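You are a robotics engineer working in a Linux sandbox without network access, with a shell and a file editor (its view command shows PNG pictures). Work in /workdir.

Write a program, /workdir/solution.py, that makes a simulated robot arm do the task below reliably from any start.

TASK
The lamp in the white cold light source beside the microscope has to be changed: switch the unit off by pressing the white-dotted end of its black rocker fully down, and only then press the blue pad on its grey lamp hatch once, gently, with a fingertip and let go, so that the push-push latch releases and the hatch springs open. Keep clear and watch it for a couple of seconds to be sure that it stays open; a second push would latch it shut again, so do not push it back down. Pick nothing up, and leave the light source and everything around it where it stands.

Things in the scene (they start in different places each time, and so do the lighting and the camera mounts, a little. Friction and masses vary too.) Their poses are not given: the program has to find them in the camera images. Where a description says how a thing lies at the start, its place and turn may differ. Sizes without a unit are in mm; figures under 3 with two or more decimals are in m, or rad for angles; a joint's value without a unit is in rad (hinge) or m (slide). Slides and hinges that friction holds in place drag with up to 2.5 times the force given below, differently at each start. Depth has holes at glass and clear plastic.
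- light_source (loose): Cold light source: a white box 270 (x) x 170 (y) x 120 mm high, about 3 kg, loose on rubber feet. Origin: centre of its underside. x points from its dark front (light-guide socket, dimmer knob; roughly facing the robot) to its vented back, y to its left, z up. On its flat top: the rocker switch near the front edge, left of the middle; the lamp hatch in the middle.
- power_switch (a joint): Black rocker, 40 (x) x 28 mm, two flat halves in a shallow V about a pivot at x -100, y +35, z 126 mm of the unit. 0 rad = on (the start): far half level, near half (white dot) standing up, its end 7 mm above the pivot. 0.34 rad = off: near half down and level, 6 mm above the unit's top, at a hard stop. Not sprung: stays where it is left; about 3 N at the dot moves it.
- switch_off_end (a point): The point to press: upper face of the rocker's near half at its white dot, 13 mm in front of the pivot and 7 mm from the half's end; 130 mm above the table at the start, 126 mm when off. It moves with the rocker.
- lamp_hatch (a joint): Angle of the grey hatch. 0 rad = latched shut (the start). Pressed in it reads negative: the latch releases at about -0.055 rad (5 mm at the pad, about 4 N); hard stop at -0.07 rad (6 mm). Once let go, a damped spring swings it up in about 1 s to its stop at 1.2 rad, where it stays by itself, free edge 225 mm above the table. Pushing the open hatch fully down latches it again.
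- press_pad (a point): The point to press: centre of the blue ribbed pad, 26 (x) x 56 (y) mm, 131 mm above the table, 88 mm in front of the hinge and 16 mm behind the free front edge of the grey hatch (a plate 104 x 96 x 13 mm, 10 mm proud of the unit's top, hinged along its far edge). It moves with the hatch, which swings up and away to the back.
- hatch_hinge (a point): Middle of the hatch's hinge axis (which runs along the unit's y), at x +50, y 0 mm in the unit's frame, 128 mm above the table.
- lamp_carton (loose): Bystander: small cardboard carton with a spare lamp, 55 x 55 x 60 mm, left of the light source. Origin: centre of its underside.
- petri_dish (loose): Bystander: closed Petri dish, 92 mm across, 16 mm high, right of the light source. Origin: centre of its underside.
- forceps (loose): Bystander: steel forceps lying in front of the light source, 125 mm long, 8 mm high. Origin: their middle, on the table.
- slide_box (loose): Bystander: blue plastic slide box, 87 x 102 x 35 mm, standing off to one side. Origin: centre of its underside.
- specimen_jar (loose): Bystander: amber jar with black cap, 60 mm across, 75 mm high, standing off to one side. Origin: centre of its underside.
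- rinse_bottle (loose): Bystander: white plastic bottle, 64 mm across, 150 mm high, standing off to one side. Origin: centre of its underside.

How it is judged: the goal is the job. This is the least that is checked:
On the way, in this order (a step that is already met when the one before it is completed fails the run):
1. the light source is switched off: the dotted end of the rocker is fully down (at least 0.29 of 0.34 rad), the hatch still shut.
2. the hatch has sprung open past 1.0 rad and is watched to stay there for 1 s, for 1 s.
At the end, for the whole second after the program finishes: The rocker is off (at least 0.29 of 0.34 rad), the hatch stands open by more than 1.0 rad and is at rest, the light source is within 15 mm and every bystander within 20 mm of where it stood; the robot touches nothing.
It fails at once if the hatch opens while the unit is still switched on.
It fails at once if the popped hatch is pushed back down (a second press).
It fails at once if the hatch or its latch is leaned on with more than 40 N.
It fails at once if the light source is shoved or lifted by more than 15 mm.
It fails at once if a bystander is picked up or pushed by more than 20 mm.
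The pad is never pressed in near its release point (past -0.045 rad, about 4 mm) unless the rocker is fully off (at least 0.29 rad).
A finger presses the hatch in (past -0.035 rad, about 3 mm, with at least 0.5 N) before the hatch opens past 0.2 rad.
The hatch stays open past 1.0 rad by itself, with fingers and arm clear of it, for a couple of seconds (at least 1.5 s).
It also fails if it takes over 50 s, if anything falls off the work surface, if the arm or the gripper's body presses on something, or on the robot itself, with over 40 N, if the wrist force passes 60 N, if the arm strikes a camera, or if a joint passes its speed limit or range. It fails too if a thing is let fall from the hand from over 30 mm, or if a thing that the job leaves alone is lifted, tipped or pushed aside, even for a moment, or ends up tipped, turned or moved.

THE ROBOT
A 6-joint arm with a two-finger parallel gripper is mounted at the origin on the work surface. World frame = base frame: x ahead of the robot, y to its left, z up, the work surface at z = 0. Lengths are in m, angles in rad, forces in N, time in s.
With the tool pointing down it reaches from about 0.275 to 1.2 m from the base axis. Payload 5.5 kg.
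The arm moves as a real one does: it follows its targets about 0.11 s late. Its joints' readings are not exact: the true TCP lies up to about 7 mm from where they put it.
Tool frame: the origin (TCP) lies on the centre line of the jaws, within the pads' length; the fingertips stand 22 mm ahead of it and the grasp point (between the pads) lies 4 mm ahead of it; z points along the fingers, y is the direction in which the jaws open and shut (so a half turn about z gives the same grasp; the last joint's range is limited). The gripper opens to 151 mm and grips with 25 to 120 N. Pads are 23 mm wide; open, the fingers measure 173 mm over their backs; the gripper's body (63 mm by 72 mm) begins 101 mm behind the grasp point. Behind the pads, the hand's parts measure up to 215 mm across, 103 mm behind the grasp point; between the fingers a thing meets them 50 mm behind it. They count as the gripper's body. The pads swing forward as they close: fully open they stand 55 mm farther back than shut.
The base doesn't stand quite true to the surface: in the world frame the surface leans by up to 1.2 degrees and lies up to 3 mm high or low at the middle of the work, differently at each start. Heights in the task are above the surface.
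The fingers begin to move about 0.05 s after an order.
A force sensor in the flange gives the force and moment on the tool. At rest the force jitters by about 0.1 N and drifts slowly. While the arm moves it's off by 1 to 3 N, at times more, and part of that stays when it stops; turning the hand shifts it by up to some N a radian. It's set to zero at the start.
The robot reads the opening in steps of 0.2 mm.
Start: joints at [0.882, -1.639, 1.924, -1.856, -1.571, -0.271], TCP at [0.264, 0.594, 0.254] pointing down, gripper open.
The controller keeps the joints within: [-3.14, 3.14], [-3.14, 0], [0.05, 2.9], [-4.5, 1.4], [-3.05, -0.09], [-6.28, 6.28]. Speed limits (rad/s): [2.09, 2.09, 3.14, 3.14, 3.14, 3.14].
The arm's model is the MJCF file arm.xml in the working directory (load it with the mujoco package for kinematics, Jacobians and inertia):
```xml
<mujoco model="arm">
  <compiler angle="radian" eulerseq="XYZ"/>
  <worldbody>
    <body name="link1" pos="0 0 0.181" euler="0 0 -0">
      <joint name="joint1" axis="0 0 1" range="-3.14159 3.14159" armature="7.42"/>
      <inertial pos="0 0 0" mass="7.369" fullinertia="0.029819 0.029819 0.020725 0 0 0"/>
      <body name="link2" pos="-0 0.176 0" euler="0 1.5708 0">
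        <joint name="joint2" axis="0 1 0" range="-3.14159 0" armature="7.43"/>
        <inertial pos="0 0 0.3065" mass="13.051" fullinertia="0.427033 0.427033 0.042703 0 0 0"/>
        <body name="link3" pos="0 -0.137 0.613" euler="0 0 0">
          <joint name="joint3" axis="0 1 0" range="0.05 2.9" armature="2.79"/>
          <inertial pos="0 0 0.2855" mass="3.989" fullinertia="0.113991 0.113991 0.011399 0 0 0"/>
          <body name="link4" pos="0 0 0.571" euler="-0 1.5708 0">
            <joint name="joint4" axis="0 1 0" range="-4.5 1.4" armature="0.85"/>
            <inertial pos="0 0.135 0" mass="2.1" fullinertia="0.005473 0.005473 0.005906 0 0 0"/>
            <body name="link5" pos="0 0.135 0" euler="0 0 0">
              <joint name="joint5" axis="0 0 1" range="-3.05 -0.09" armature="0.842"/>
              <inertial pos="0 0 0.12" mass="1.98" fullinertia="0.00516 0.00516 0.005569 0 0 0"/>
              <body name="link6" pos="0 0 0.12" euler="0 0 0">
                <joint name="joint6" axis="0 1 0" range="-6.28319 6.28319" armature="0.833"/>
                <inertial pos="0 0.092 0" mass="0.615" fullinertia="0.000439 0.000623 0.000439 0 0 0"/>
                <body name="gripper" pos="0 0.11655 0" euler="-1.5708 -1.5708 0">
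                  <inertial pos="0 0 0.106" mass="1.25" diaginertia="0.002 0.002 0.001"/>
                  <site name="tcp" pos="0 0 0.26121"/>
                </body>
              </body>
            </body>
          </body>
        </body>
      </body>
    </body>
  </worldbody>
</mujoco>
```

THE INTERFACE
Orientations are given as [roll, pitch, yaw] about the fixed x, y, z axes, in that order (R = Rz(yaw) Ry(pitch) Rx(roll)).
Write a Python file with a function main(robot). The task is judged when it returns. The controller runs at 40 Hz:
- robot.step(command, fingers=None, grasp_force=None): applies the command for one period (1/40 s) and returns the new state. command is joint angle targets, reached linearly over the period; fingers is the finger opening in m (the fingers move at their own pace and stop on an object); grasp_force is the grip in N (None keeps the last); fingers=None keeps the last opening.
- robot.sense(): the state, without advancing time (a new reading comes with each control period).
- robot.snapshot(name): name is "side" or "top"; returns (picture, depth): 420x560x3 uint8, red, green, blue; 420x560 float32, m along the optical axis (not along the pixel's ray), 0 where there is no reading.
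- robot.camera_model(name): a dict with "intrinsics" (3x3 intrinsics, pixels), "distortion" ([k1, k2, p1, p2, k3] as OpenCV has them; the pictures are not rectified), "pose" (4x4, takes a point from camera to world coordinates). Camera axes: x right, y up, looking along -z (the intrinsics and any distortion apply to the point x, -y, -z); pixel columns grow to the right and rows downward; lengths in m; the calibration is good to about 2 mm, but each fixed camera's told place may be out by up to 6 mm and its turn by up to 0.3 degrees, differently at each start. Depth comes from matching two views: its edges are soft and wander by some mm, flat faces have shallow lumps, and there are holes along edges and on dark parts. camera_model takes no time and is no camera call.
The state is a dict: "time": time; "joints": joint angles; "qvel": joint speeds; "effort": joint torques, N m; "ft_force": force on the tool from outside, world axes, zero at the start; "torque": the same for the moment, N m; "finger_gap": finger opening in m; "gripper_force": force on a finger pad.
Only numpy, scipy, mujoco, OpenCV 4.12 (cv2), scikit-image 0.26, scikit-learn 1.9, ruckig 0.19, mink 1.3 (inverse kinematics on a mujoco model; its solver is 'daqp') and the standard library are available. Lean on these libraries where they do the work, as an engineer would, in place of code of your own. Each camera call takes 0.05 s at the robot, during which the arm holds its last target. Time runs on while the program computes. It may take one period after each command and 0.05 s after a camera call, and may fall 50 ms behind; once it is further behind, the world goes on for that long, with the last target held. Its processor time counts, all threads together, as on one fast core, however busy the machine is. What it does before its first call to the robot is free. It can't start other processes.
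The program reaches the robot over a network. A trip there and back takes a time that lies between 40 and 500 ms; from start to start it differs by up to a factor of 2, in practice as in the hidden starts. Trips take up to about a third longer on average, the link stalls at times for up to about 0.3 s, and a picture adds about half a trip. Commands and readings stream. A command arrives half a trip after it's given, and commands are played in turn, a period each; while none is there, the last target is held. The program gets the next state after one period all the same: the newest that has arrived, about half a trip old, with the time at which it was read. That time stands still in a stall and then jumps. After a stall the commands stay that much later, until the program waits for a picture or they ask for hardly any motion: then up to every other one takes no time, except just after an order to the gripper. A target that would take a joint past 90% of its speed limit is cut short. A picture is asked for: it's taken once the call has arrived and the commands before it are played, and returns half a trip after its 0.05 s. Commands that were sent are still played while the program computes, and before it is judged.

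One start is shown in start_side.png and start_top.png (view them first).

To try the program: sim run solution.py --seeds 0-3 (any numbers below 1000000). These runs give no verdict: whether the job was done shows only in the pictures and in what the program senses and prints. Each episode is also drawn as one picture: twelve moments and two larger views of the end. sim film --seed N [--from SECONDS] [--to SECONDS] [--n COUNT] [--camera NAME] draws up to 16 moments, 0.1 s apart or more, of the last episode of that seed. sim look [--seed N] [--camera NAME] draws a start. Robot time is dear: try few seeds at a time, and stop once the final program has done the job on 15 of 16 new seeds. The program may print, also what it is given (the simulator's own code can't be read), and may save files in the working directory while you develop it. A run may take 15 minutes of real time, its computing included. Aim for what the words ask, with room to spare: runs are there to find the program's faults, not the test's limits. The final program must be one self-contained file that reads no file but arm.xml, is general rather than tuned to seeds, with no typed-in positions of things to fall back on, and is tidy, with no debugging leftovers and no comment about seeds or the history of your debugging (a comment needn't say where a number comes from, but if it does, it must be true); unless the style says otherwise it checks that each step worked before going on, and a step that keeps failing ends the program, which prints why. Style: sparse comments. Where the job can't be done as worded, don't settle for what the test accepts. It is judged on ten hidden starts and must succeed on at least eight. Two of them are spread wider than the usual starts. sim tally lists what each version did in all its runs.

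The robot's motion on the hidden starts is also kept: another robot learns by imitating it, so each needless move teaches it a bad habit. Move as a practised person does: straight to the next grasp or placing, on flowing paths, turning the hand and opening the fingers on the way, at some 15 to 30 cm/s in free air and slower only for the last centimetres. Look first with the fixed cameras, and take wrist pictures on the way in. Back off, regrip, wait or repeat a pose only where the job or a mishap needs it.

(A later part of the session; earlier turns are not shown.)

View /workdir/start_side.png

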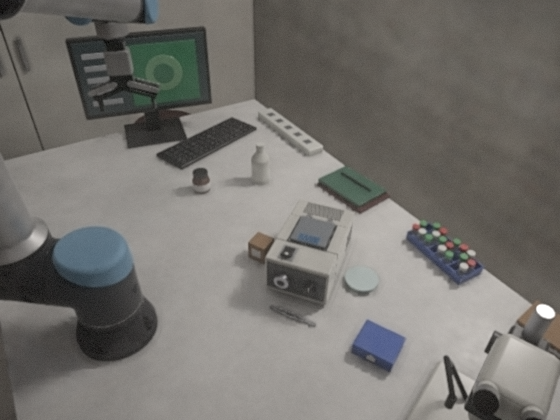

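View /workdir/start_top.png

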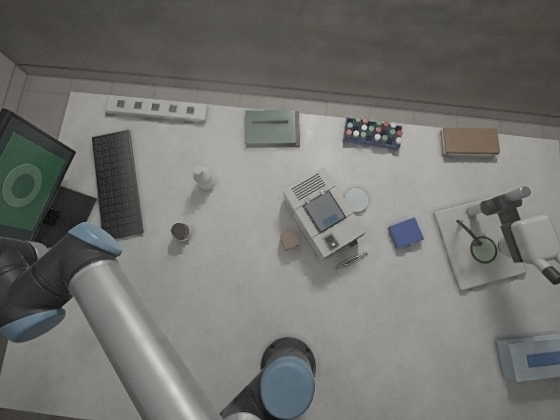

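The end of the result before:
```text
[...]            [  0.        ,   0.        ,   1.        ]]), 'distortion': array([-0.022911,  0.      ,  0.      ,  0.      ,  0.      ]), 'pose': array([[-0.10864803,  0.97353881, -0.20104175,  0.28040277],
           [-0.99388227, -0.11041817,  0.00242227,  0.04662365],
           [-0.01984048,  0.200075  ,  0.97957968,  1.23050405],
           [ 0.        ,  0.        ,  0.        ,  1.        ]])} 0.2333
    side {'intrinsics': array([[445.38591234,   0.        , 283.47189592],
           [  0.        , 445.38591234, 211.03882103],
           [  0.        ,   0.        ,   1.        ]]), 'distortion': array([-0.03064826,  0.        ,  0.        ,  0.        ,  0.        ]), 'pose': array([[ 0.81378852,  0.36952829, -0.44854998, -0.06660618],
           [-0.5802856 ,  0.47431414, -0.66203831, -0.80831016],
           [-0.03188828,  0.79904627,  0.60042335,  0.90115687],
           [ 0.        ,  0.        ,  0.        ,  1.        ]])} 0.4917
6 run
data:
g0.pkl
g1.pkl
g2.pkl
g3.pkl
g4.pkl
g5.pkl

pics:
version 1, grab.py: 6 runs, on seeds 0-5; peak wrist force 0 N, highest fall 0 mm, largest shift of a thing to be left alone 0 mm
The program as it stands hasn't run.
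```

```bash
cd /workdir; cat > viz.py <<'E'
import numpy as np,pickle,cv2
rows=[]
for k in range(6):
    d=pickle.load(open(f"data/g{k}.pkl","rb")); r=[]
    for n in("top","side"):
        im,dp=d[n][0]; m=d[n+"_m"]
        v,u=np.mgrid[:420,:560]
        xy=cv2.undistortPoints(np.stack([u,v],-1).reshape(-1,1,2).astype(float),m["intrinsics"],m["distortion"]).reshape(420,560,2)
        P=np.stack([xy[...,0]*dp,-xy[...,1]*dp,-dp],-1)@m["pose"][:3,:3].T+m["pose"][:3,3]
        z=P[...,2]; mk=(abs(z-.125)<.015)&(dp>0)&(P[...,0]>.35)&(P[...,0]<.9)&(abs(P[...,1])<.4)
        cu,cv=int(np.median(u[mk])),int(np.median(v[mk])); h=60 if n=="top" else 75
        sl=np.s_[cv-h:cv+h,cu-h:cu+h]
        r.append(cv2.resize(im[sl][...,::-1],(480,480),interpolation=cv2.INTER_CUBIC))
        c=cv2.applyColorMap(np.clip((z-.1)/.04*255,0,255).astype(np.uint8),cv2.COLORMAP_JET);c[dp==0]=0
        r.append(cv2.resize(c[sl],(480,480),interpolation=cv2.INTER_NEAREST))
    rows.append(np.hstack(r))
cv2.imwrite("v0.png",np.vstack(rows[:3]));cv2.imwrite("v1.png",np.vstack(rows[3:]))
E
python3 viz.py
```

View /workdir/v0.png

View /workdir/v1.png

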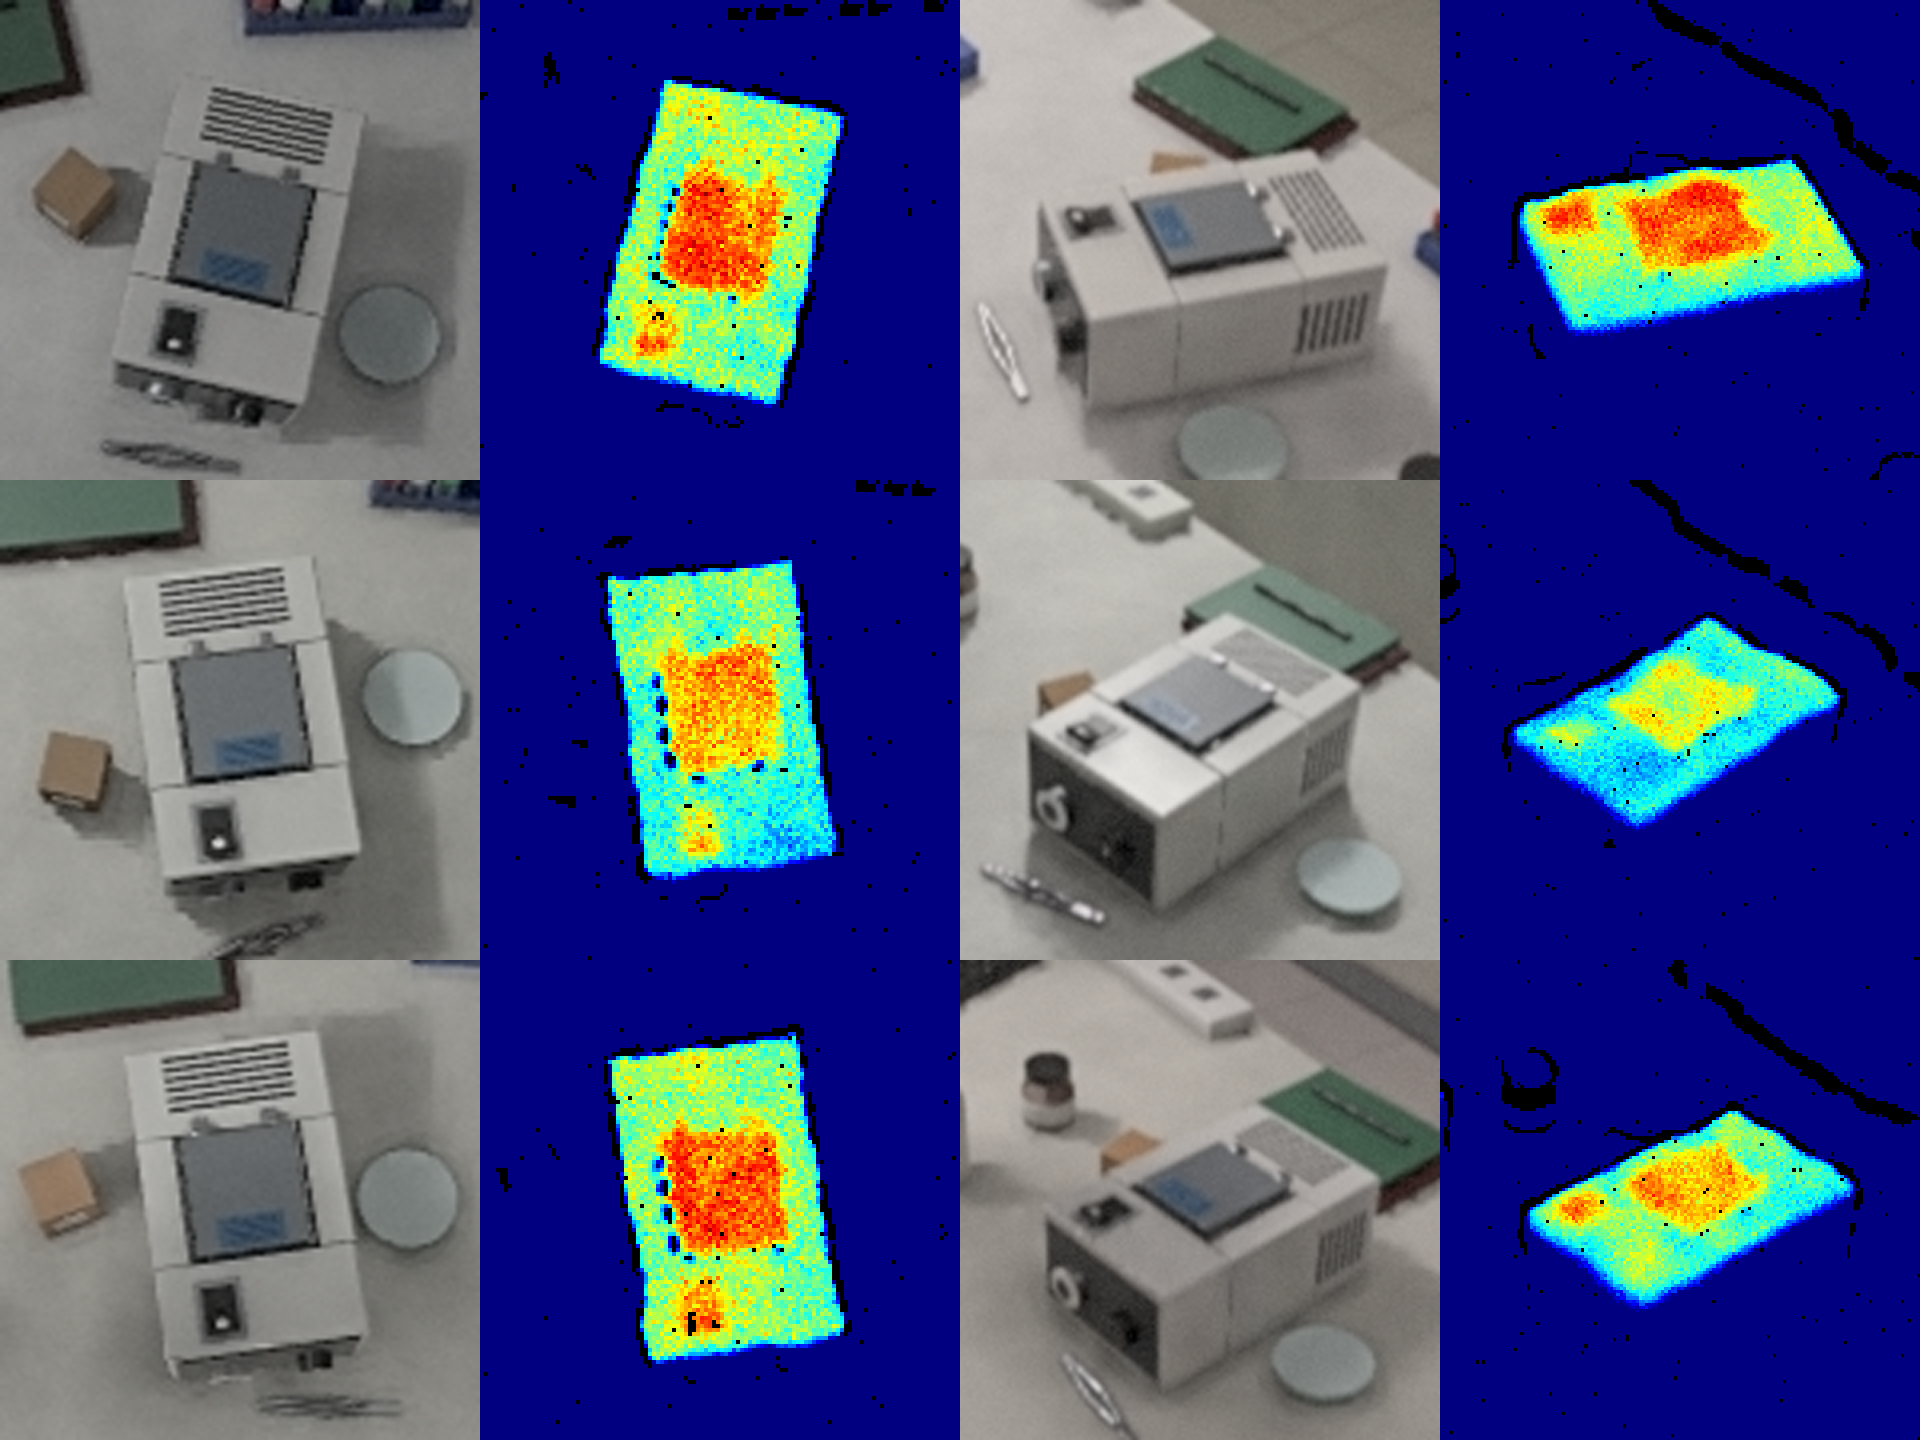

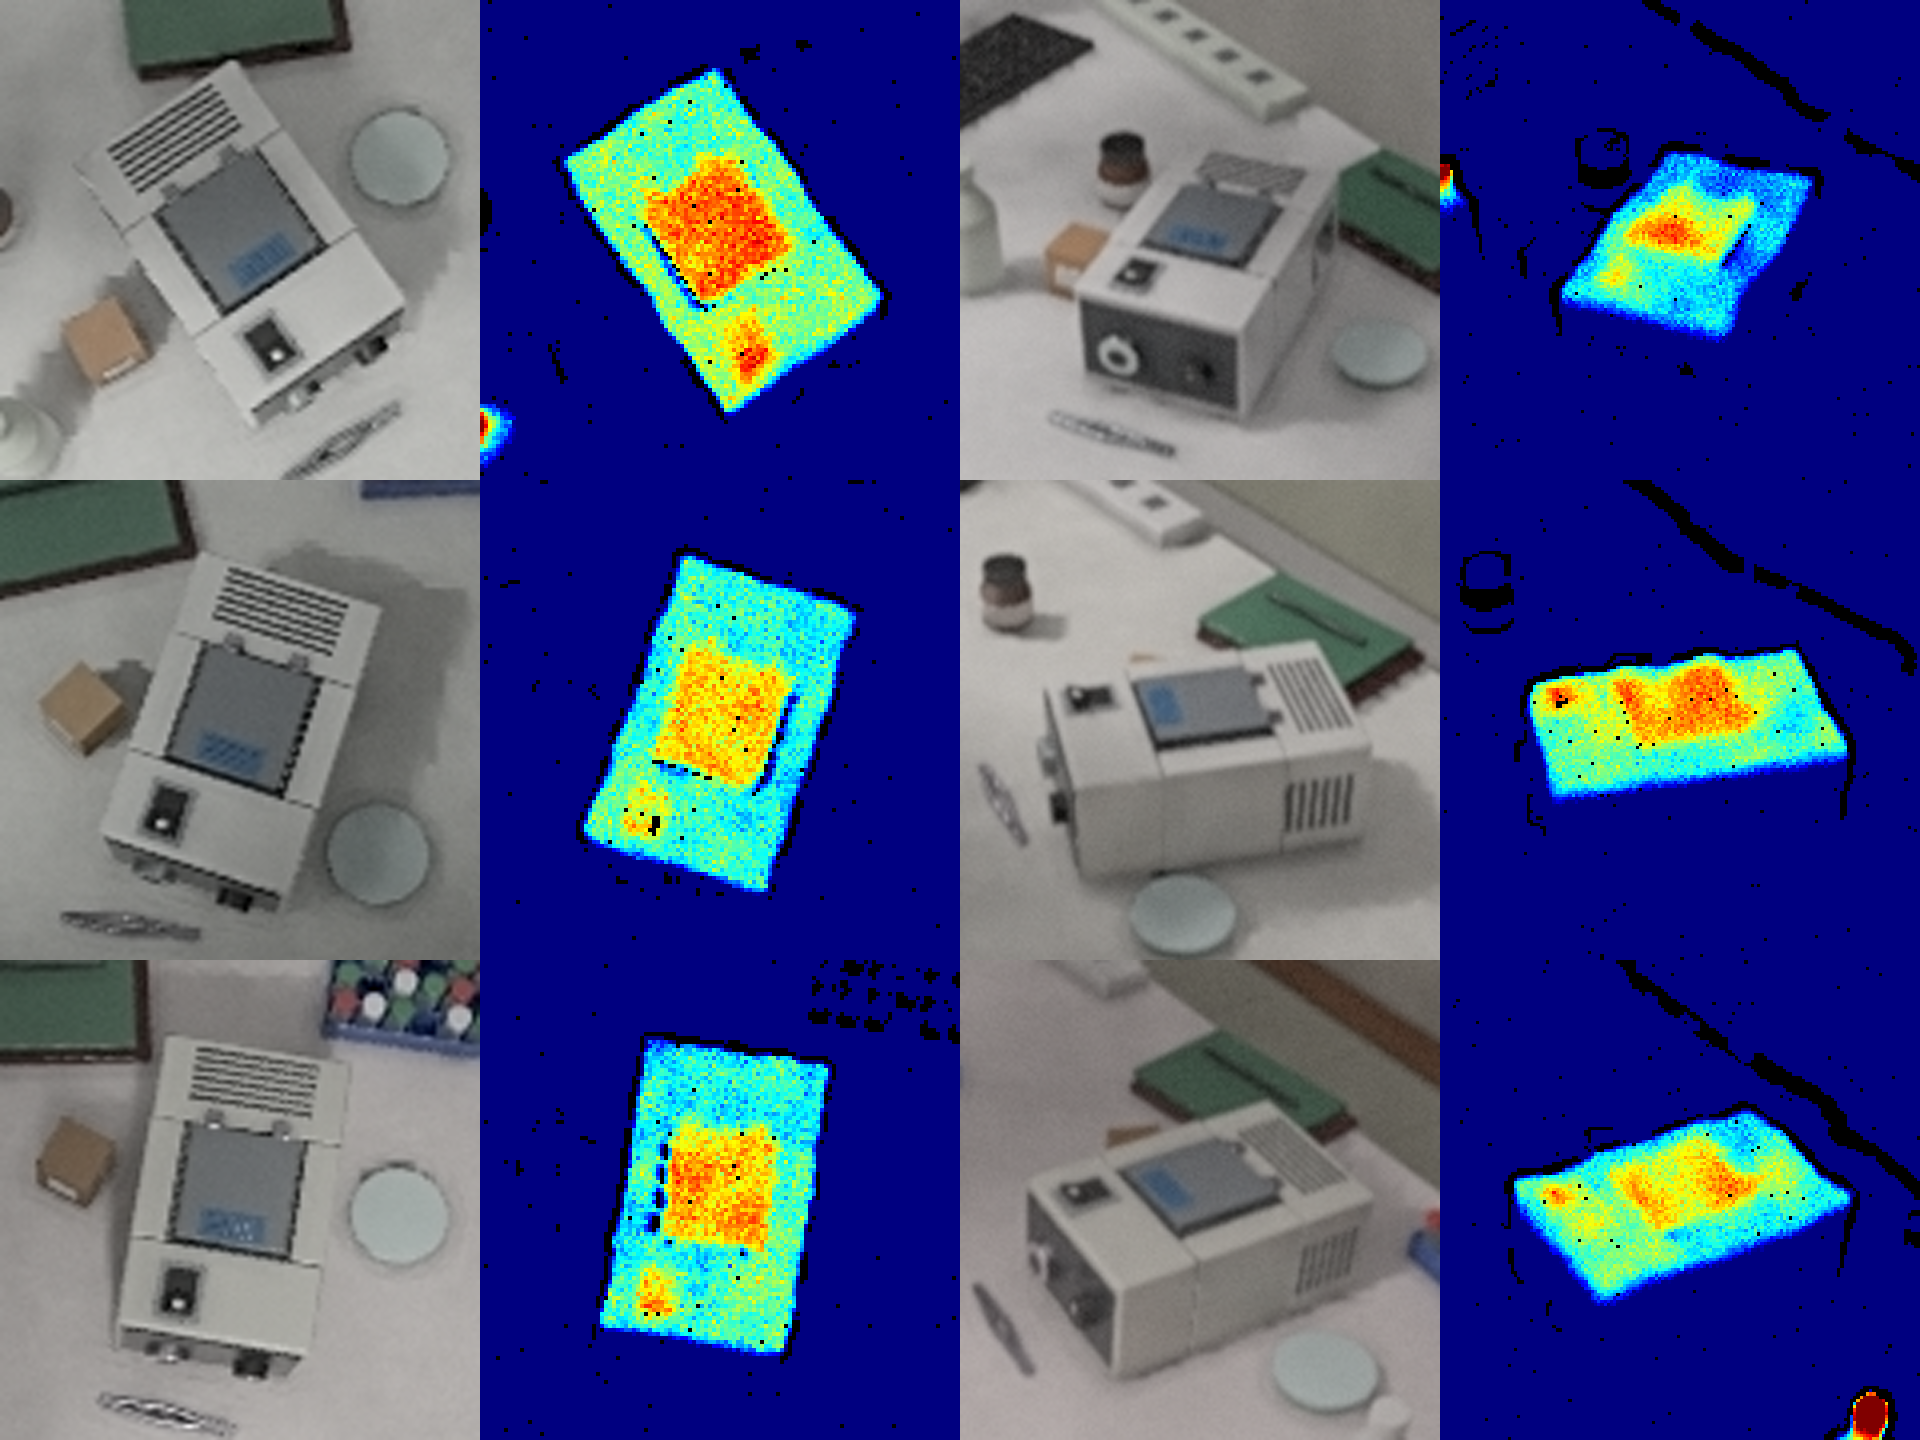

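```bash
cd /workdir; cat > per.py <<'E'
import cv2
import numpy as np
from scipy import ndimage

cv2.setNumThreads(1)

# The light source, in its own frame.
BOX = np.array([0.270, 0.170, 0.120])
PIVOT = np.array([-0.100, 0.035, 0.126])
DOT = np.array([-0.113, 0.035, 0.130])
PAD = np.array([-0.038, 0.0, 0.131])
HINGE = np.array([0.050, 0.0, 0.128])


class Failure(Exception):
    pass


def apply(T, p):
    return p @ T[:3, :3].T + T[:3, 3]


class Camera:
    def __init__(self, robot, name):
        model = robot.camera_model(name)
        self.robot, self.name = robot, name
        self.K, self.dist = np.array(model["intrinsics"]), np.array(model["distortion"])
        self.pose = np.array(model["pose"]) @ np.diag([1.0, -1.0, -1.0, 1.0])
        v, u = np.mgrid[:420, :560].astype(np.float32)
        xy = cv2.undistortPoints(np.dstack([u, v]).reshape(-1, 1, 2), self.K, self.dist)
        rays = np.dstack([xy.reshape(420, 560, 2), np.ones_like(u)])
        self.rays = rays @ self.pose[:3, :3].T.astype(np.float32)

    def look(self):
        """Picture, world point of each pixel, and which pixels have one."""
        picture, depth = self.robot.snapshot(self.name)
        return picture, self.rays * depth[..., None] + self.pose[:3, 3].astype(np.float32), depth > 0

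    def project(self, points):
        p = apply(np.linalg.inv(self.pose), points)
        xy = p[..., :2] / p[..., 2:]
        xy = xy * (1 + self.dist[0] * (xy ** 2).sum(-1, keepdims=True))
        return (xy @ self.K[:2, :2].T + self.K[:2, 2]).astype(np.float32)

    def patch(self, picture, unit, centre, half):
        """The picture redrawn from above at 1 mm a pixel around a point of the unit (rows: x, columns: y)."""
        x, y = np.mgrid[-half:half + 1, -half:half + 1] * 0.001
        pixels = self.project(apply(unit, centre + np.dstack([x, y, 0 * x])))
        return cv2.remap(picture, pixels, None, cv2.INTER_CUBIC).astype(np.float32)


def fit_surface(points):
    """Coefficients (a, b, c) of the work surface z = a x + b y + c."""
    p = points[(np.abs(points[:, 2]) < 0.04) & (np.hypot(points[:, 0], points[:, 1]) < 0.9)].astype(float)
    A = np.c_[p[:, :2], np.ones(len(p))]
    keep = np.ones(len(p), bool)
    for band in (0.015, 0.008, 0.004, 0.004):
        plane = np.linalg.lstsq(A[keep], p[keep, 2], rcond=None)[0]
        keep = np.abs(A @ plane - p[:, 2]) < band
    return plane


def frame_on(plane, xy, yaw):
    z = np.array([-plane[0], -plane[1], 1.0])
    z /= np.linalg.norm(z)
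    y = np.cross(z, [np.cos(yaw), np.sin(yaw), 0.0])
    y /= np.linalg.norm(y)
    T = np.eye(4)
    T[:3, :3] = np.c_[np.cross(y, z), y, z]
    T[:3, 3] = *xy, plane @ [*xy, 1.0]
    return T


def box_tops(cloud, valid, plane):
    """Unit frames, both ways round, for each flat top of about the unit's height and size."""
    height = cloud[..., 2] - cloud[..., 0] * plane[0] - cloud[..., 1] * plane[1] - plane[2]
    mask = valid & (np.abs(height - BOX[2] - 0.005) < 0.017)
    labels, _ = ndimage.label(ndimage.binary_opening(mask))
    for label in np.flatnonzero(np.bincount(labels.ravel())[1:] > 600) + 1:
        inside = labels == label
        centre, size, angle = cv2.minAreaRect(cloud[inside][:, :2].astype(np.float32))
        yaw = np.radians(angle) + (np.pi / 2 if size[0] < size[1] else 0.0)
        if np.abs(np.sort(size)[::-1] - BOX[:2]).max() < 0.035:
            level = plane + [0, 0, np.percentile(height[inside], 40) - BOX[2]]
            for turn in (yaw, yaw + np.pi):
                unit = frame_on(level, centre, turn)
                unit[:2, 3] -= BOX[2] * unit[:2, 2]
                yield unit


def match(image, template):
    """Offset (x, y, 0) of the template from the middle of the image, and how well it fits."""
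    score = cv2.matchTemplate(image, cv2.GaussianBlur(template, (0, 0), 2.0), cv2.TM_CCOEFF_NORMED)
    best = np.unravel_index(score.argmax(), score.shape)
    return np.append(best - (np.array(score.shape) - 1) / 2, 0) * 0.001, score.max()


def rocker_template():
    x, y = np.mgrid[-35:36, -35:36]
    image = np.ones(x.shape, np.float32)
    image[(np.abs(x) <= 26) & (np.abs(y) <= 20)] = 0.6
    image[(np.abs(x) <= 20) & (np.abs(y) <= 14)] = 0.15
    image[np.hypot(x + 13, y) <= 4] = 1.0
    return image


def pad_template():
    x, y = np.mgrid[-25:26, -40:41]
    return ((np.abs(x) <= 13) & (np.abs(y) <= 28)).astype(np.float32)


def find_unit(camera):
    picture, cloud, valid = camera.look()
    plane = fit_surface(cloud[::4, ::4][valid[::4, ::4]])
    for unit in box_tops(cloud, valid, plane):
        rp = camera.patch(picture, unit, PIVOT+[0,0,.002], 55)
        pp = camera.patch(picture, unit, PAD, 60)
        r, rs = match(rp.mean(-1), rocker_template())
        p, ps = match((pp[..., 2] - pp[..., 0]) / (pp.sum(-1) + 1), pad_template())
        if min(rs,ps)>.5:
            print(camera.name, (plane*1000).round(1), (unit[:3,3]*1000).round(1), round(np.degrees(np.arctan2(unit[1,0],unit[0,0])),1), r*1000, round(rs,2), p*1000, round(ps,2), (apply(unit,PIVOT+r)*1000).round(1), (apply(unit,PAD+p)*1000).round(1))
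            return unit,rp,pp
E
cat > t.py <<'E'
from per import *
import pickle,time
class R:
    def __init__(s,d): s.d=d
    def camera_model(s,n): return s.d[n+"_m"]
    def snapshot(s,n): return s.d[n][0]
rows=[]
for k in range(6):
    r=R(pickle.load(open(f"data/g{k}.pkl","rb")));c=[]
    for n in("top","side"):
        t=time.time();cam=Camera(r,n);t1=time.time();u,a,b=find_unit(cam)
        c+=[cv2.resize(x.clip(0,255).astype(np.uint8)[...,::-1],(300,300)) for x in(a,b)]
    rows.append(np.vstack(c))
print(t1-t,time.time()-t1)
cv2.imwrite("v0.png",np.hstack(rows))
E
python3 t.py
```

View /workdir/v0.png

```text
top [ 6.  14.2 -1.6] [617.7 -80.8   0.7] -19.4 [ 0. -2.  0.] 0.96 [ 1. -1.  0.] 0.85 [533.6 -18.2 127.1] [581.7 -71.3 131.7]
side [ 7.  15.  -0.8] [613.9 -76.1   1.1] 160.9 [ 0. 10.  0.] 0.63 [ 9. -4.  0.] 0.54 [ 692.7 -153.3  126.5] [641.7 -83.8 132.2]
top [ 19.2   2.4 -14.4] [604.7  -1.9  -2. ] 9.1 [ 0. -1.  0.] 0.93 [ 8. -1.  0.] 0.68 [498.1  15.5 122. ] [572.7  -8.  128.4]
side [ 20.3   0.4 -15.1] [604.8  -1.1  -4.7] 8.1 [-5. -6.  0.] 0.8 [0. 0. 0.] 0.78 [494.2  12.7 119.1] [564.5  -6.5 125.5]
top [-1.  12.6  1.3] [593.8  39.7   0.9] 5.9 [ 1. -2.  0.] 0.96 [ 3. -1.  0.] 0.9 [492.   60.7 127.3] [559.2  33.4 131.9]
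side [-5.  12.8  1.3] [587.6  40.5  -1.1] 5.9 [-5. -9.  0.] 0.94 [ 1. -3.  0.] 0.93 [481.2  53.9 125.6] [551.8  32.  130. ]
top [-17.8   4.2  10.6] [586.7 152.   -0. ] 32.3 [1. 0. 0.] 0.96 [1. 0. 0.] 0.89 [486.6 128.1 127.7] [557.8 131.7 131.4]
side [-19.9  -2.9   7. ] [591.3 136.9  -7. ] 32.4 [-3. -2.  0.] 0.94 [4. 1. 0.] 0.93 [489.2 109.9 121.1] [564.6 119.9 124.6]
top [-0.7 17.6 -3. ] [601.5  17.2  -3.2] -24.7 [ 2. -1.  0.] 0.96 [ 2. -1.  0.] 0.88 [526.8  86.9 124.1] [568.5  29.  128. ]
side [ 1.4 19.6  0.4] [ 6.025e+02  1.930e+01 -4.000e-01] -24.0 [ 1. -6.  0.] 0.93 [2. 1. 0.] 0.94 [523.7  83.6 126.7] [569.8  32.3 130.8]
top [-13.6  -3.6   5.3] [638.5 -50.2  -3.2] -4.6 [-1.  2.  0.] 0.96 [0. 2. 0.] 0.92 [542.5  -4.8 124. ] [602.6 -44.7 128.3]
side [-14.8  -2.    7.2] [640.5 -45.7  -2.5] -5.4 [-4. -5.  0.] 0.94 [0. 0. 0.] 0.94 [541.7  -5.8 124.9] [604.7 -41.9 129. ]
0.0345768928527832 0.04045724868774414
```

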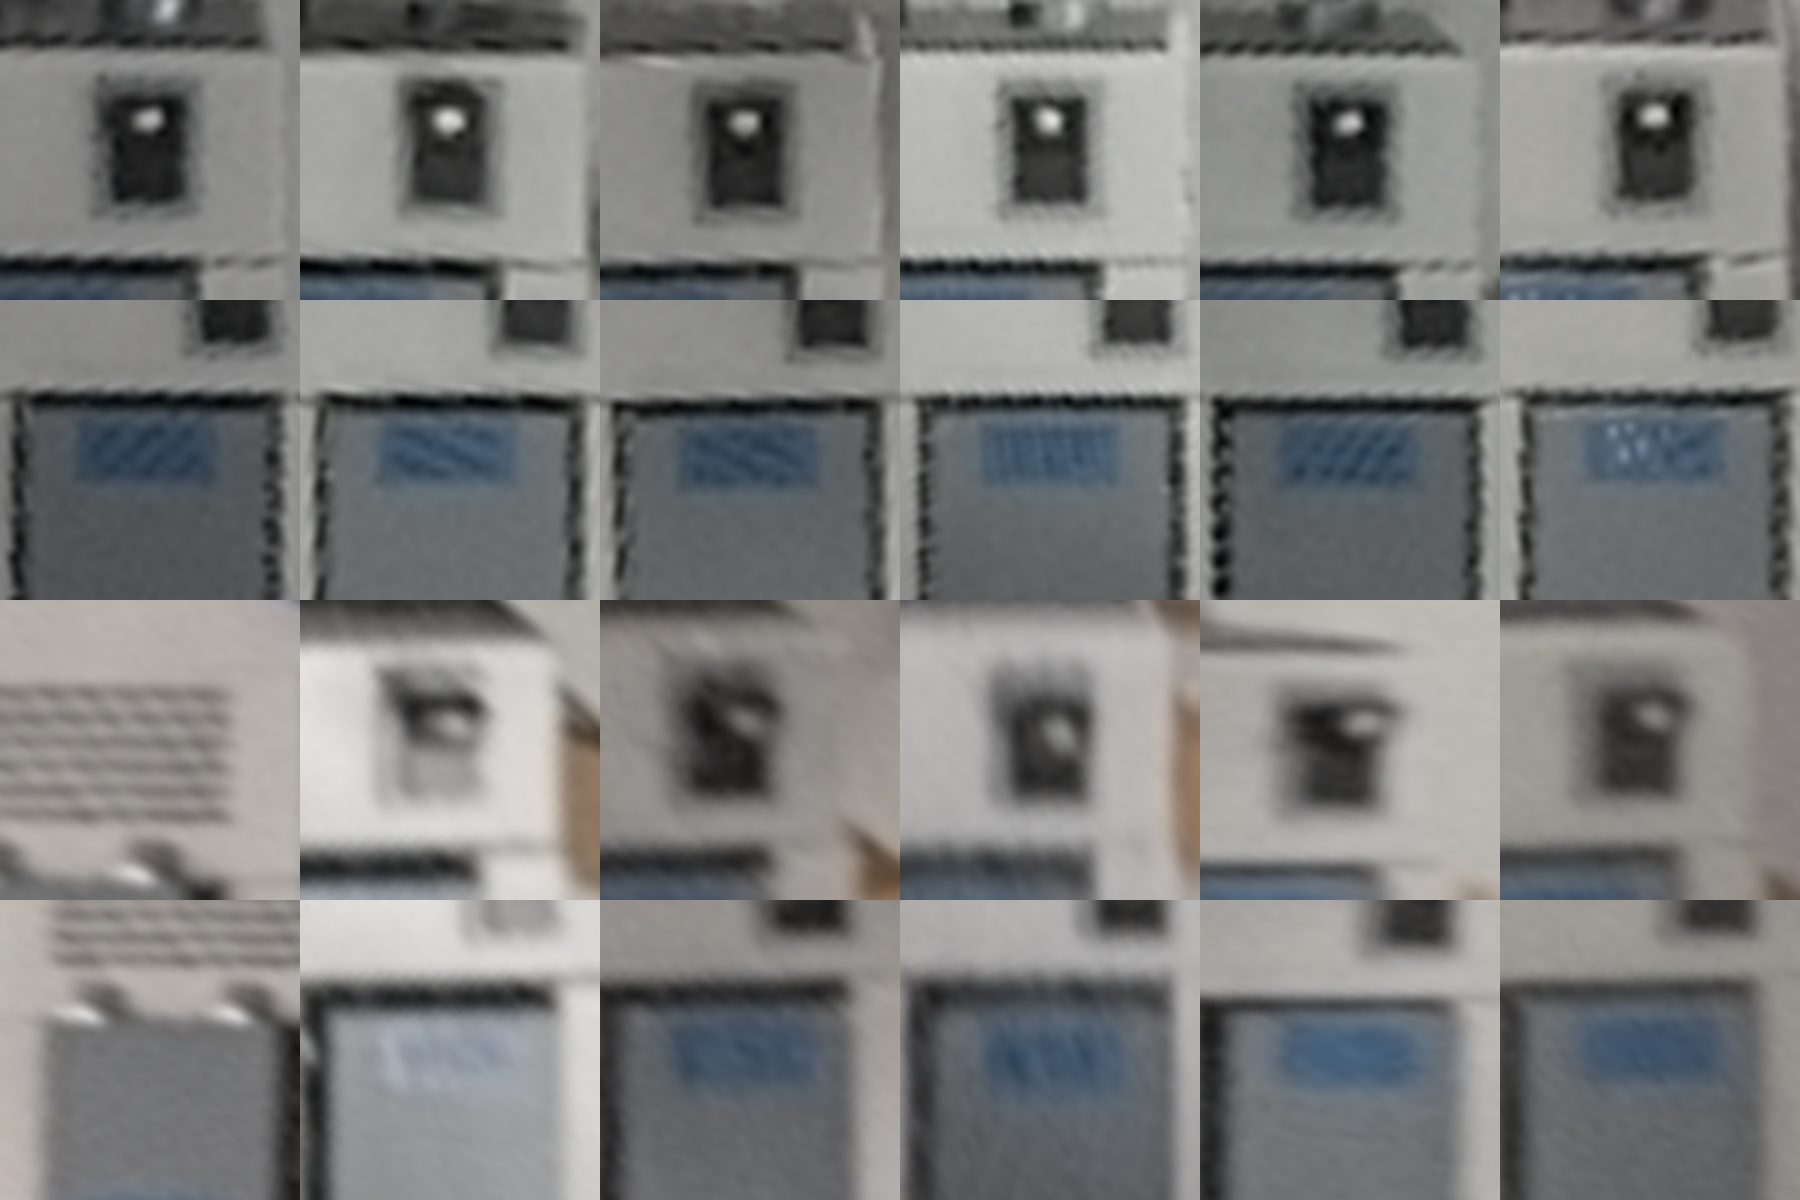

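```bash
cd /workdir; python3 - <<'E'
s=open('per.py').read()
s=s[:s.index('def find_unit')]
s=s.replace("import cv2\nimport numpy as np\nfrom scipy import ndimage\n","import cv2\nimport mink\nimport mujoco\nimport numpy as np\nfrom ruckig import InputParameter, Ruckig, Trajectory\nfrom scipy import ndimage\nfrom scipy.interpolate import BPoly\nfrom scipy.spatial.transform import Rotation, Slerp\n")
s+='''def sight_unit(camera):
    """The unit's frame as one camera sees it, or None."""
    picture, cloud, valid = camera.look()
    plane = fit_surface(cloud[::4, ::4][valid[::4, ::4]])
    best, best_fit = None, 1.3
    for unit in box_tops(cloud, valid, plane):
        _, rocker_fit = match(camera.patch(picture, unit, PIVOT, 50).mean(-1), rocker_template())
        pad = camera.patch(picture, unit, PAD, 50)
        _, pad_fit = match(pad[..., 2] - pad[..., 0], pad_template())
        if rocker_fit + pad_fit > best_fit:
            best, best_fit = unit, rocker_fit + pad_fit
    return best
'''
open('per.py','w').write(s)
open('exp.py','w').write(s+'''
import pickle,os
DT=1/40
TIP=np.array([0,0,.022])
class Arm:
    def __init__(self, robot, model):
        self.robot=robot; self.state=robot.sense()
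        self.config=mink.Configuration(model,np.array(self.state["joints"]))
        self.reader=mink.Configuration(model)
        self.task=mink.FrameTask("tcp","site",1.0,1.0)
        T=self.config.get_transform_frame_to_world("tcp","site").as_matrix()
        self.R=T[:3,:3]; self.p=apply(T,TIP); self.log=[]
    def step(self,p,R):
        self.p,self.R=p,R
        self.task.set_target(mink.SE3.from_rotation_and_translation(mink.SO3.from_matrix(R),p-R@TIP))
        for _ in range(2):
            self.config.integrate_inplace(mink.solve_ik(self.config,[self.task],1.0,"daqp",1e-9),1.0)
        s=self.state=self.robot.step(self.config.q,fingers=0.0)
        self.reader.update(np.array(s["joints"]))
        self.tip=apply(self.reader.get_transform_frame_to_world("tcp","site").as_matrix(),TIP)
        self.log.append(np.r_[s["time"],p,self.tip,s["ft_force"],s["torque"],s["finger_gap"]])
    def sweep(self,pts,R,vend=0.,speed=.28,acc=.5):
        c=BPoly(np.array([self.p,*pts])[:,None],[0,1]); u=np.linspace(0,1,400)
        s=np.r_[0,np.cumsum(np.linalg.norm(np.diff(c(u),axis=0),axis=1))]
        i=InputParameter(1); i.current_position=[0];i.target_position=[s[-1]];i.target_velocity=[vend];i.max_velocity=[speed];i.max_acceleration=[acc];i.max_jerk=[3]
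        tr=Trajectory(1); Ruckig(1).calculate(i,tr)
        sl=Slerp([0,1],Rotation.from_matrix([self.R,R]))
        for t in np.linspace(0,tr.duration,int(np.ceil(tr.duration/DT))+1)[1:]:
            d=tr.at_time(t)[0][0]; f=np.clip(d/s[-1]/.9,0,1)
            self.step(c(np.interp(d,s,u)),sl(f*f*(3-2*f)).as_matrix())
    def press(self,up,F,v,depth):
        for _ in range(16): self.step(self.p-up*v*DT,self.R)
        f0=np.mean([l[7:10] for l in self.log[-4:]],0)
        for _ in range(int(depth/v/DT)):
            self.step(self.p-up*v*DT,self.R)
            if (self.state["ft_force"]-f0)@up>F: break
        for _ in range(16): self.step(self.p,self.R)
def main(robot):
    model=mujoco.MjModel.from_xml_path("arm.xml")
    cams=[Camera(robot,n) for n in("top","side")]
    us=[sight_unit(c) for c in cams]
    U=us[0].copy(); U[:3,3]=(us[0][:3,3]+us[1][:3,3])/2
    arm=Arm(robot,model); print(arm.R.round(2))
    up=U[:3,2]
    Rs=[U[:3,:3]@Rotation.from_euler("y",-.12).as_matrix()@np.diag(d) for d in([1,-1,-1],[-1,1,-1])]
    R=max(Rs,key=lambda r:np.trace(r.T@arm.R))
    D={"U":U,"us":us,"R":R}
    def snap(k):
        D[k]={c.name:robot.snapshot(c.name) for c in cams}; D[k+"_p"]=arm.tip
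    for c in cams: D[c.name+"_m"]=robot.camera_model(c.name)
    g=apply(U,np.array([-.115,.035,.148]))
    m=(arm.p+g)/2; m[2]=arm.p[2]
    arm.sweep([m,g+up*.1,g],R,.005)
    arm.press(up,11,.005,.035); snap("rocker")
    g=apply(U,np.array([-.033,0,.142]))
    arm.sweep([arm.p+up*.04,g+up*.03,g],R,.005)
    arm.press(up,7,.005,.03); snap("pad")
    arm.sweep([arm.p+up*.04,apply(U,np.array([-.09,0,.19])),apply(U,np.array([-.15,0.03,.24]))],R,acc=1.)
    for _ in range(30): arm.step(arm.p,R)
    snap("end")
    D["log"]=np.array(arm.log)
    pickle.dump(D,open(f"data/e{len([f for f in os.listdir('data') if f[0]=='e'])}.pkl","wb"))
''')
E
sim run exp.py --seeds 0-1
cat > pl.py <<'E'
import pickle,sys,numpy as np
import matplotlib; matplotlib.use("Agg"); import matplotlib.pyplot as plt
fs=sys.argv[1:]
f,ax=plt.subplots(len(fs),4,figsize=(20,4.5*len(fs)),squeeze=False)
for a,fn in zip(ax,fs):
    D=pickle.load(open(fn,"rb"));L=D["log"];U=D["U"]
    c=(L[:,1:4]-U[:3,3])@U[:3,:3]*1e3;m=(L[:,4:7]-U[:3,3])@U[:3,:3]*1e3;F=L[:,7:10]@U[:3,:3]
    a[0].plot(L[:,0],c[:,2],L[:,0],m[:,2]);a[0].set_ylim(115,160);a[1].plot(L[:,0],F)
    for k,(lo,hi) in((2,(-140,-90)),(3,(-50,-15))):
        s=(m[:,0]>lo)&(m[:,0]<hi)&(m[:,2]<150);a[k].plot(m[s,2],F[s,2],".-",c[s,2],F[s,2],"-")
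    for x in a:x.grid()
plt.tight_layout();plt.savefig("v0.png",dpi=90)
E
python3 pl.py data/e0.pkl data/e1.pkl; ls pics
```

```text
seed 0: ran (15.42 s)
  peaks (forces smoothed over 0.04 s; joint_speed as a share of its limit): {'wrist_N': 30.29, 'joint_speed': 0.32}
  printed:
    [[ 0.41  0.91  0.  ]
     [ 0.91 -0.41 -0.  ]
     [-0.    0.   -1.  ]]
seed 1: ran (15.79 s)
  peaks (forces smoothed over 0.04 s; joint_speed as a share of its limit): {'wrist_N': 29.09, 'joint_speed': 0.32}
  printed:
    [[ 0.41  0.91  0.  ]
     [ 0.91 -0.41 -0.  ]
     [-0.    0.   -1.  ]]
seed 0 drawn, picture: /workdir/pics/film_8_0.png
seed 1 drawn, picture: /workdir/pics/film_8_1.png
2 run
film_8_0.png
film_8_1.png
Traceback (most recent call last):
  File "/workdir/pl.py", line 2, in <module>
    import matplotlib; matplotlib.use("Agg"); import matplotlib.pyplot as plt
    ^^^^^^^^^^^^^^^^^
ModuleNotFoundError: No module named 'matplotlib'
```

```bash
cd /workdir; cat > pl.py <<'E'
import pickle,sys,numpy as np,cv2
def plot(curves,ylim=None,W=480,H=400):
    im=np.full((H,W,3),255,np.uint8)
    xs=np.concatenate([c[0] for c in curves]);ys=np.concatenate([c[1] for c in curves])
    if not len(xs): return im
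    x0,x1=xs.min(),xs.max()+1e-6;y0,y1=ylim or (ys.min(),ys.max()+1e-6)
    X=lambda x:30+(x-x0)/(x1-x0)*(W-40);Y=lambda y:H-20-(y-y0)/(y1-y0)*(H-30)
    def tk(a,b):
        s=min(s for s in(.5,1,2,5,10,20,50,100) if (b-a)/s<14);return np.arange(np.ceil(a/s)*s,b,s)
    for x in tk(x0,x1): cv2.line(im,(int(X(x)),0),(int(X(x)),H),(220,)*3);cv2.putText(im,f"{x:g}",(int(X(x))-10,H-4),0,.4,(0,0,0))
    for y in tk(y0,y1): cv2.line(im,(0,int(Y(y))),(W,int(Y(y))),(220,)*3);cv2.putText(im,f"{y:g}",(0,int(Y(y))),0,.4,(0,0,0))
    for (x,y),c in zip(curves,[(255,0,0),(0,150,0),(0,0,255),(0,0,0)]):
        cv2.polylines(im,[np.c_[X(x),Y(y)].astype(np.int32)],False,c,1,cv2.LINE_AA)
    return im
rows=[]
for fn in sys.argv[1:]:
    D=pickle.load(open(fn,"rb"));L=D["log"];U=D["U"]
    c=(L[:,1:4]-U[:3,3])@U[:3,:3]*1e3;m=(L[:,4:7]-U[:3,3])@U[:3,:3]*1e3;F=L[:,7:10]@U[:3,:3];t=L[:,0]
    r=[plot([(t,c[:,2]),(t,m[:,2])],(115,160)),plot([(t,F[:,i]) for i in range(3)])]
    for lo,hi in((-140,-90),(-50,-15)):
        s=(m[:,0]>lo)&(m[:,0]<hi)&(m[:,2]<146);r.append(plot([(m[s,2],F[s,2]),(c[s,2],F[s,2])]))
    rows.append(np.hstack(r))
cv2.imwrite("v0.png",np.vstack(rows))
E
python3 pl.py data/e0.pkl data/e1.pkl
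```

View /workdir/v0.png

View /workdir/pics/film_8_0.png

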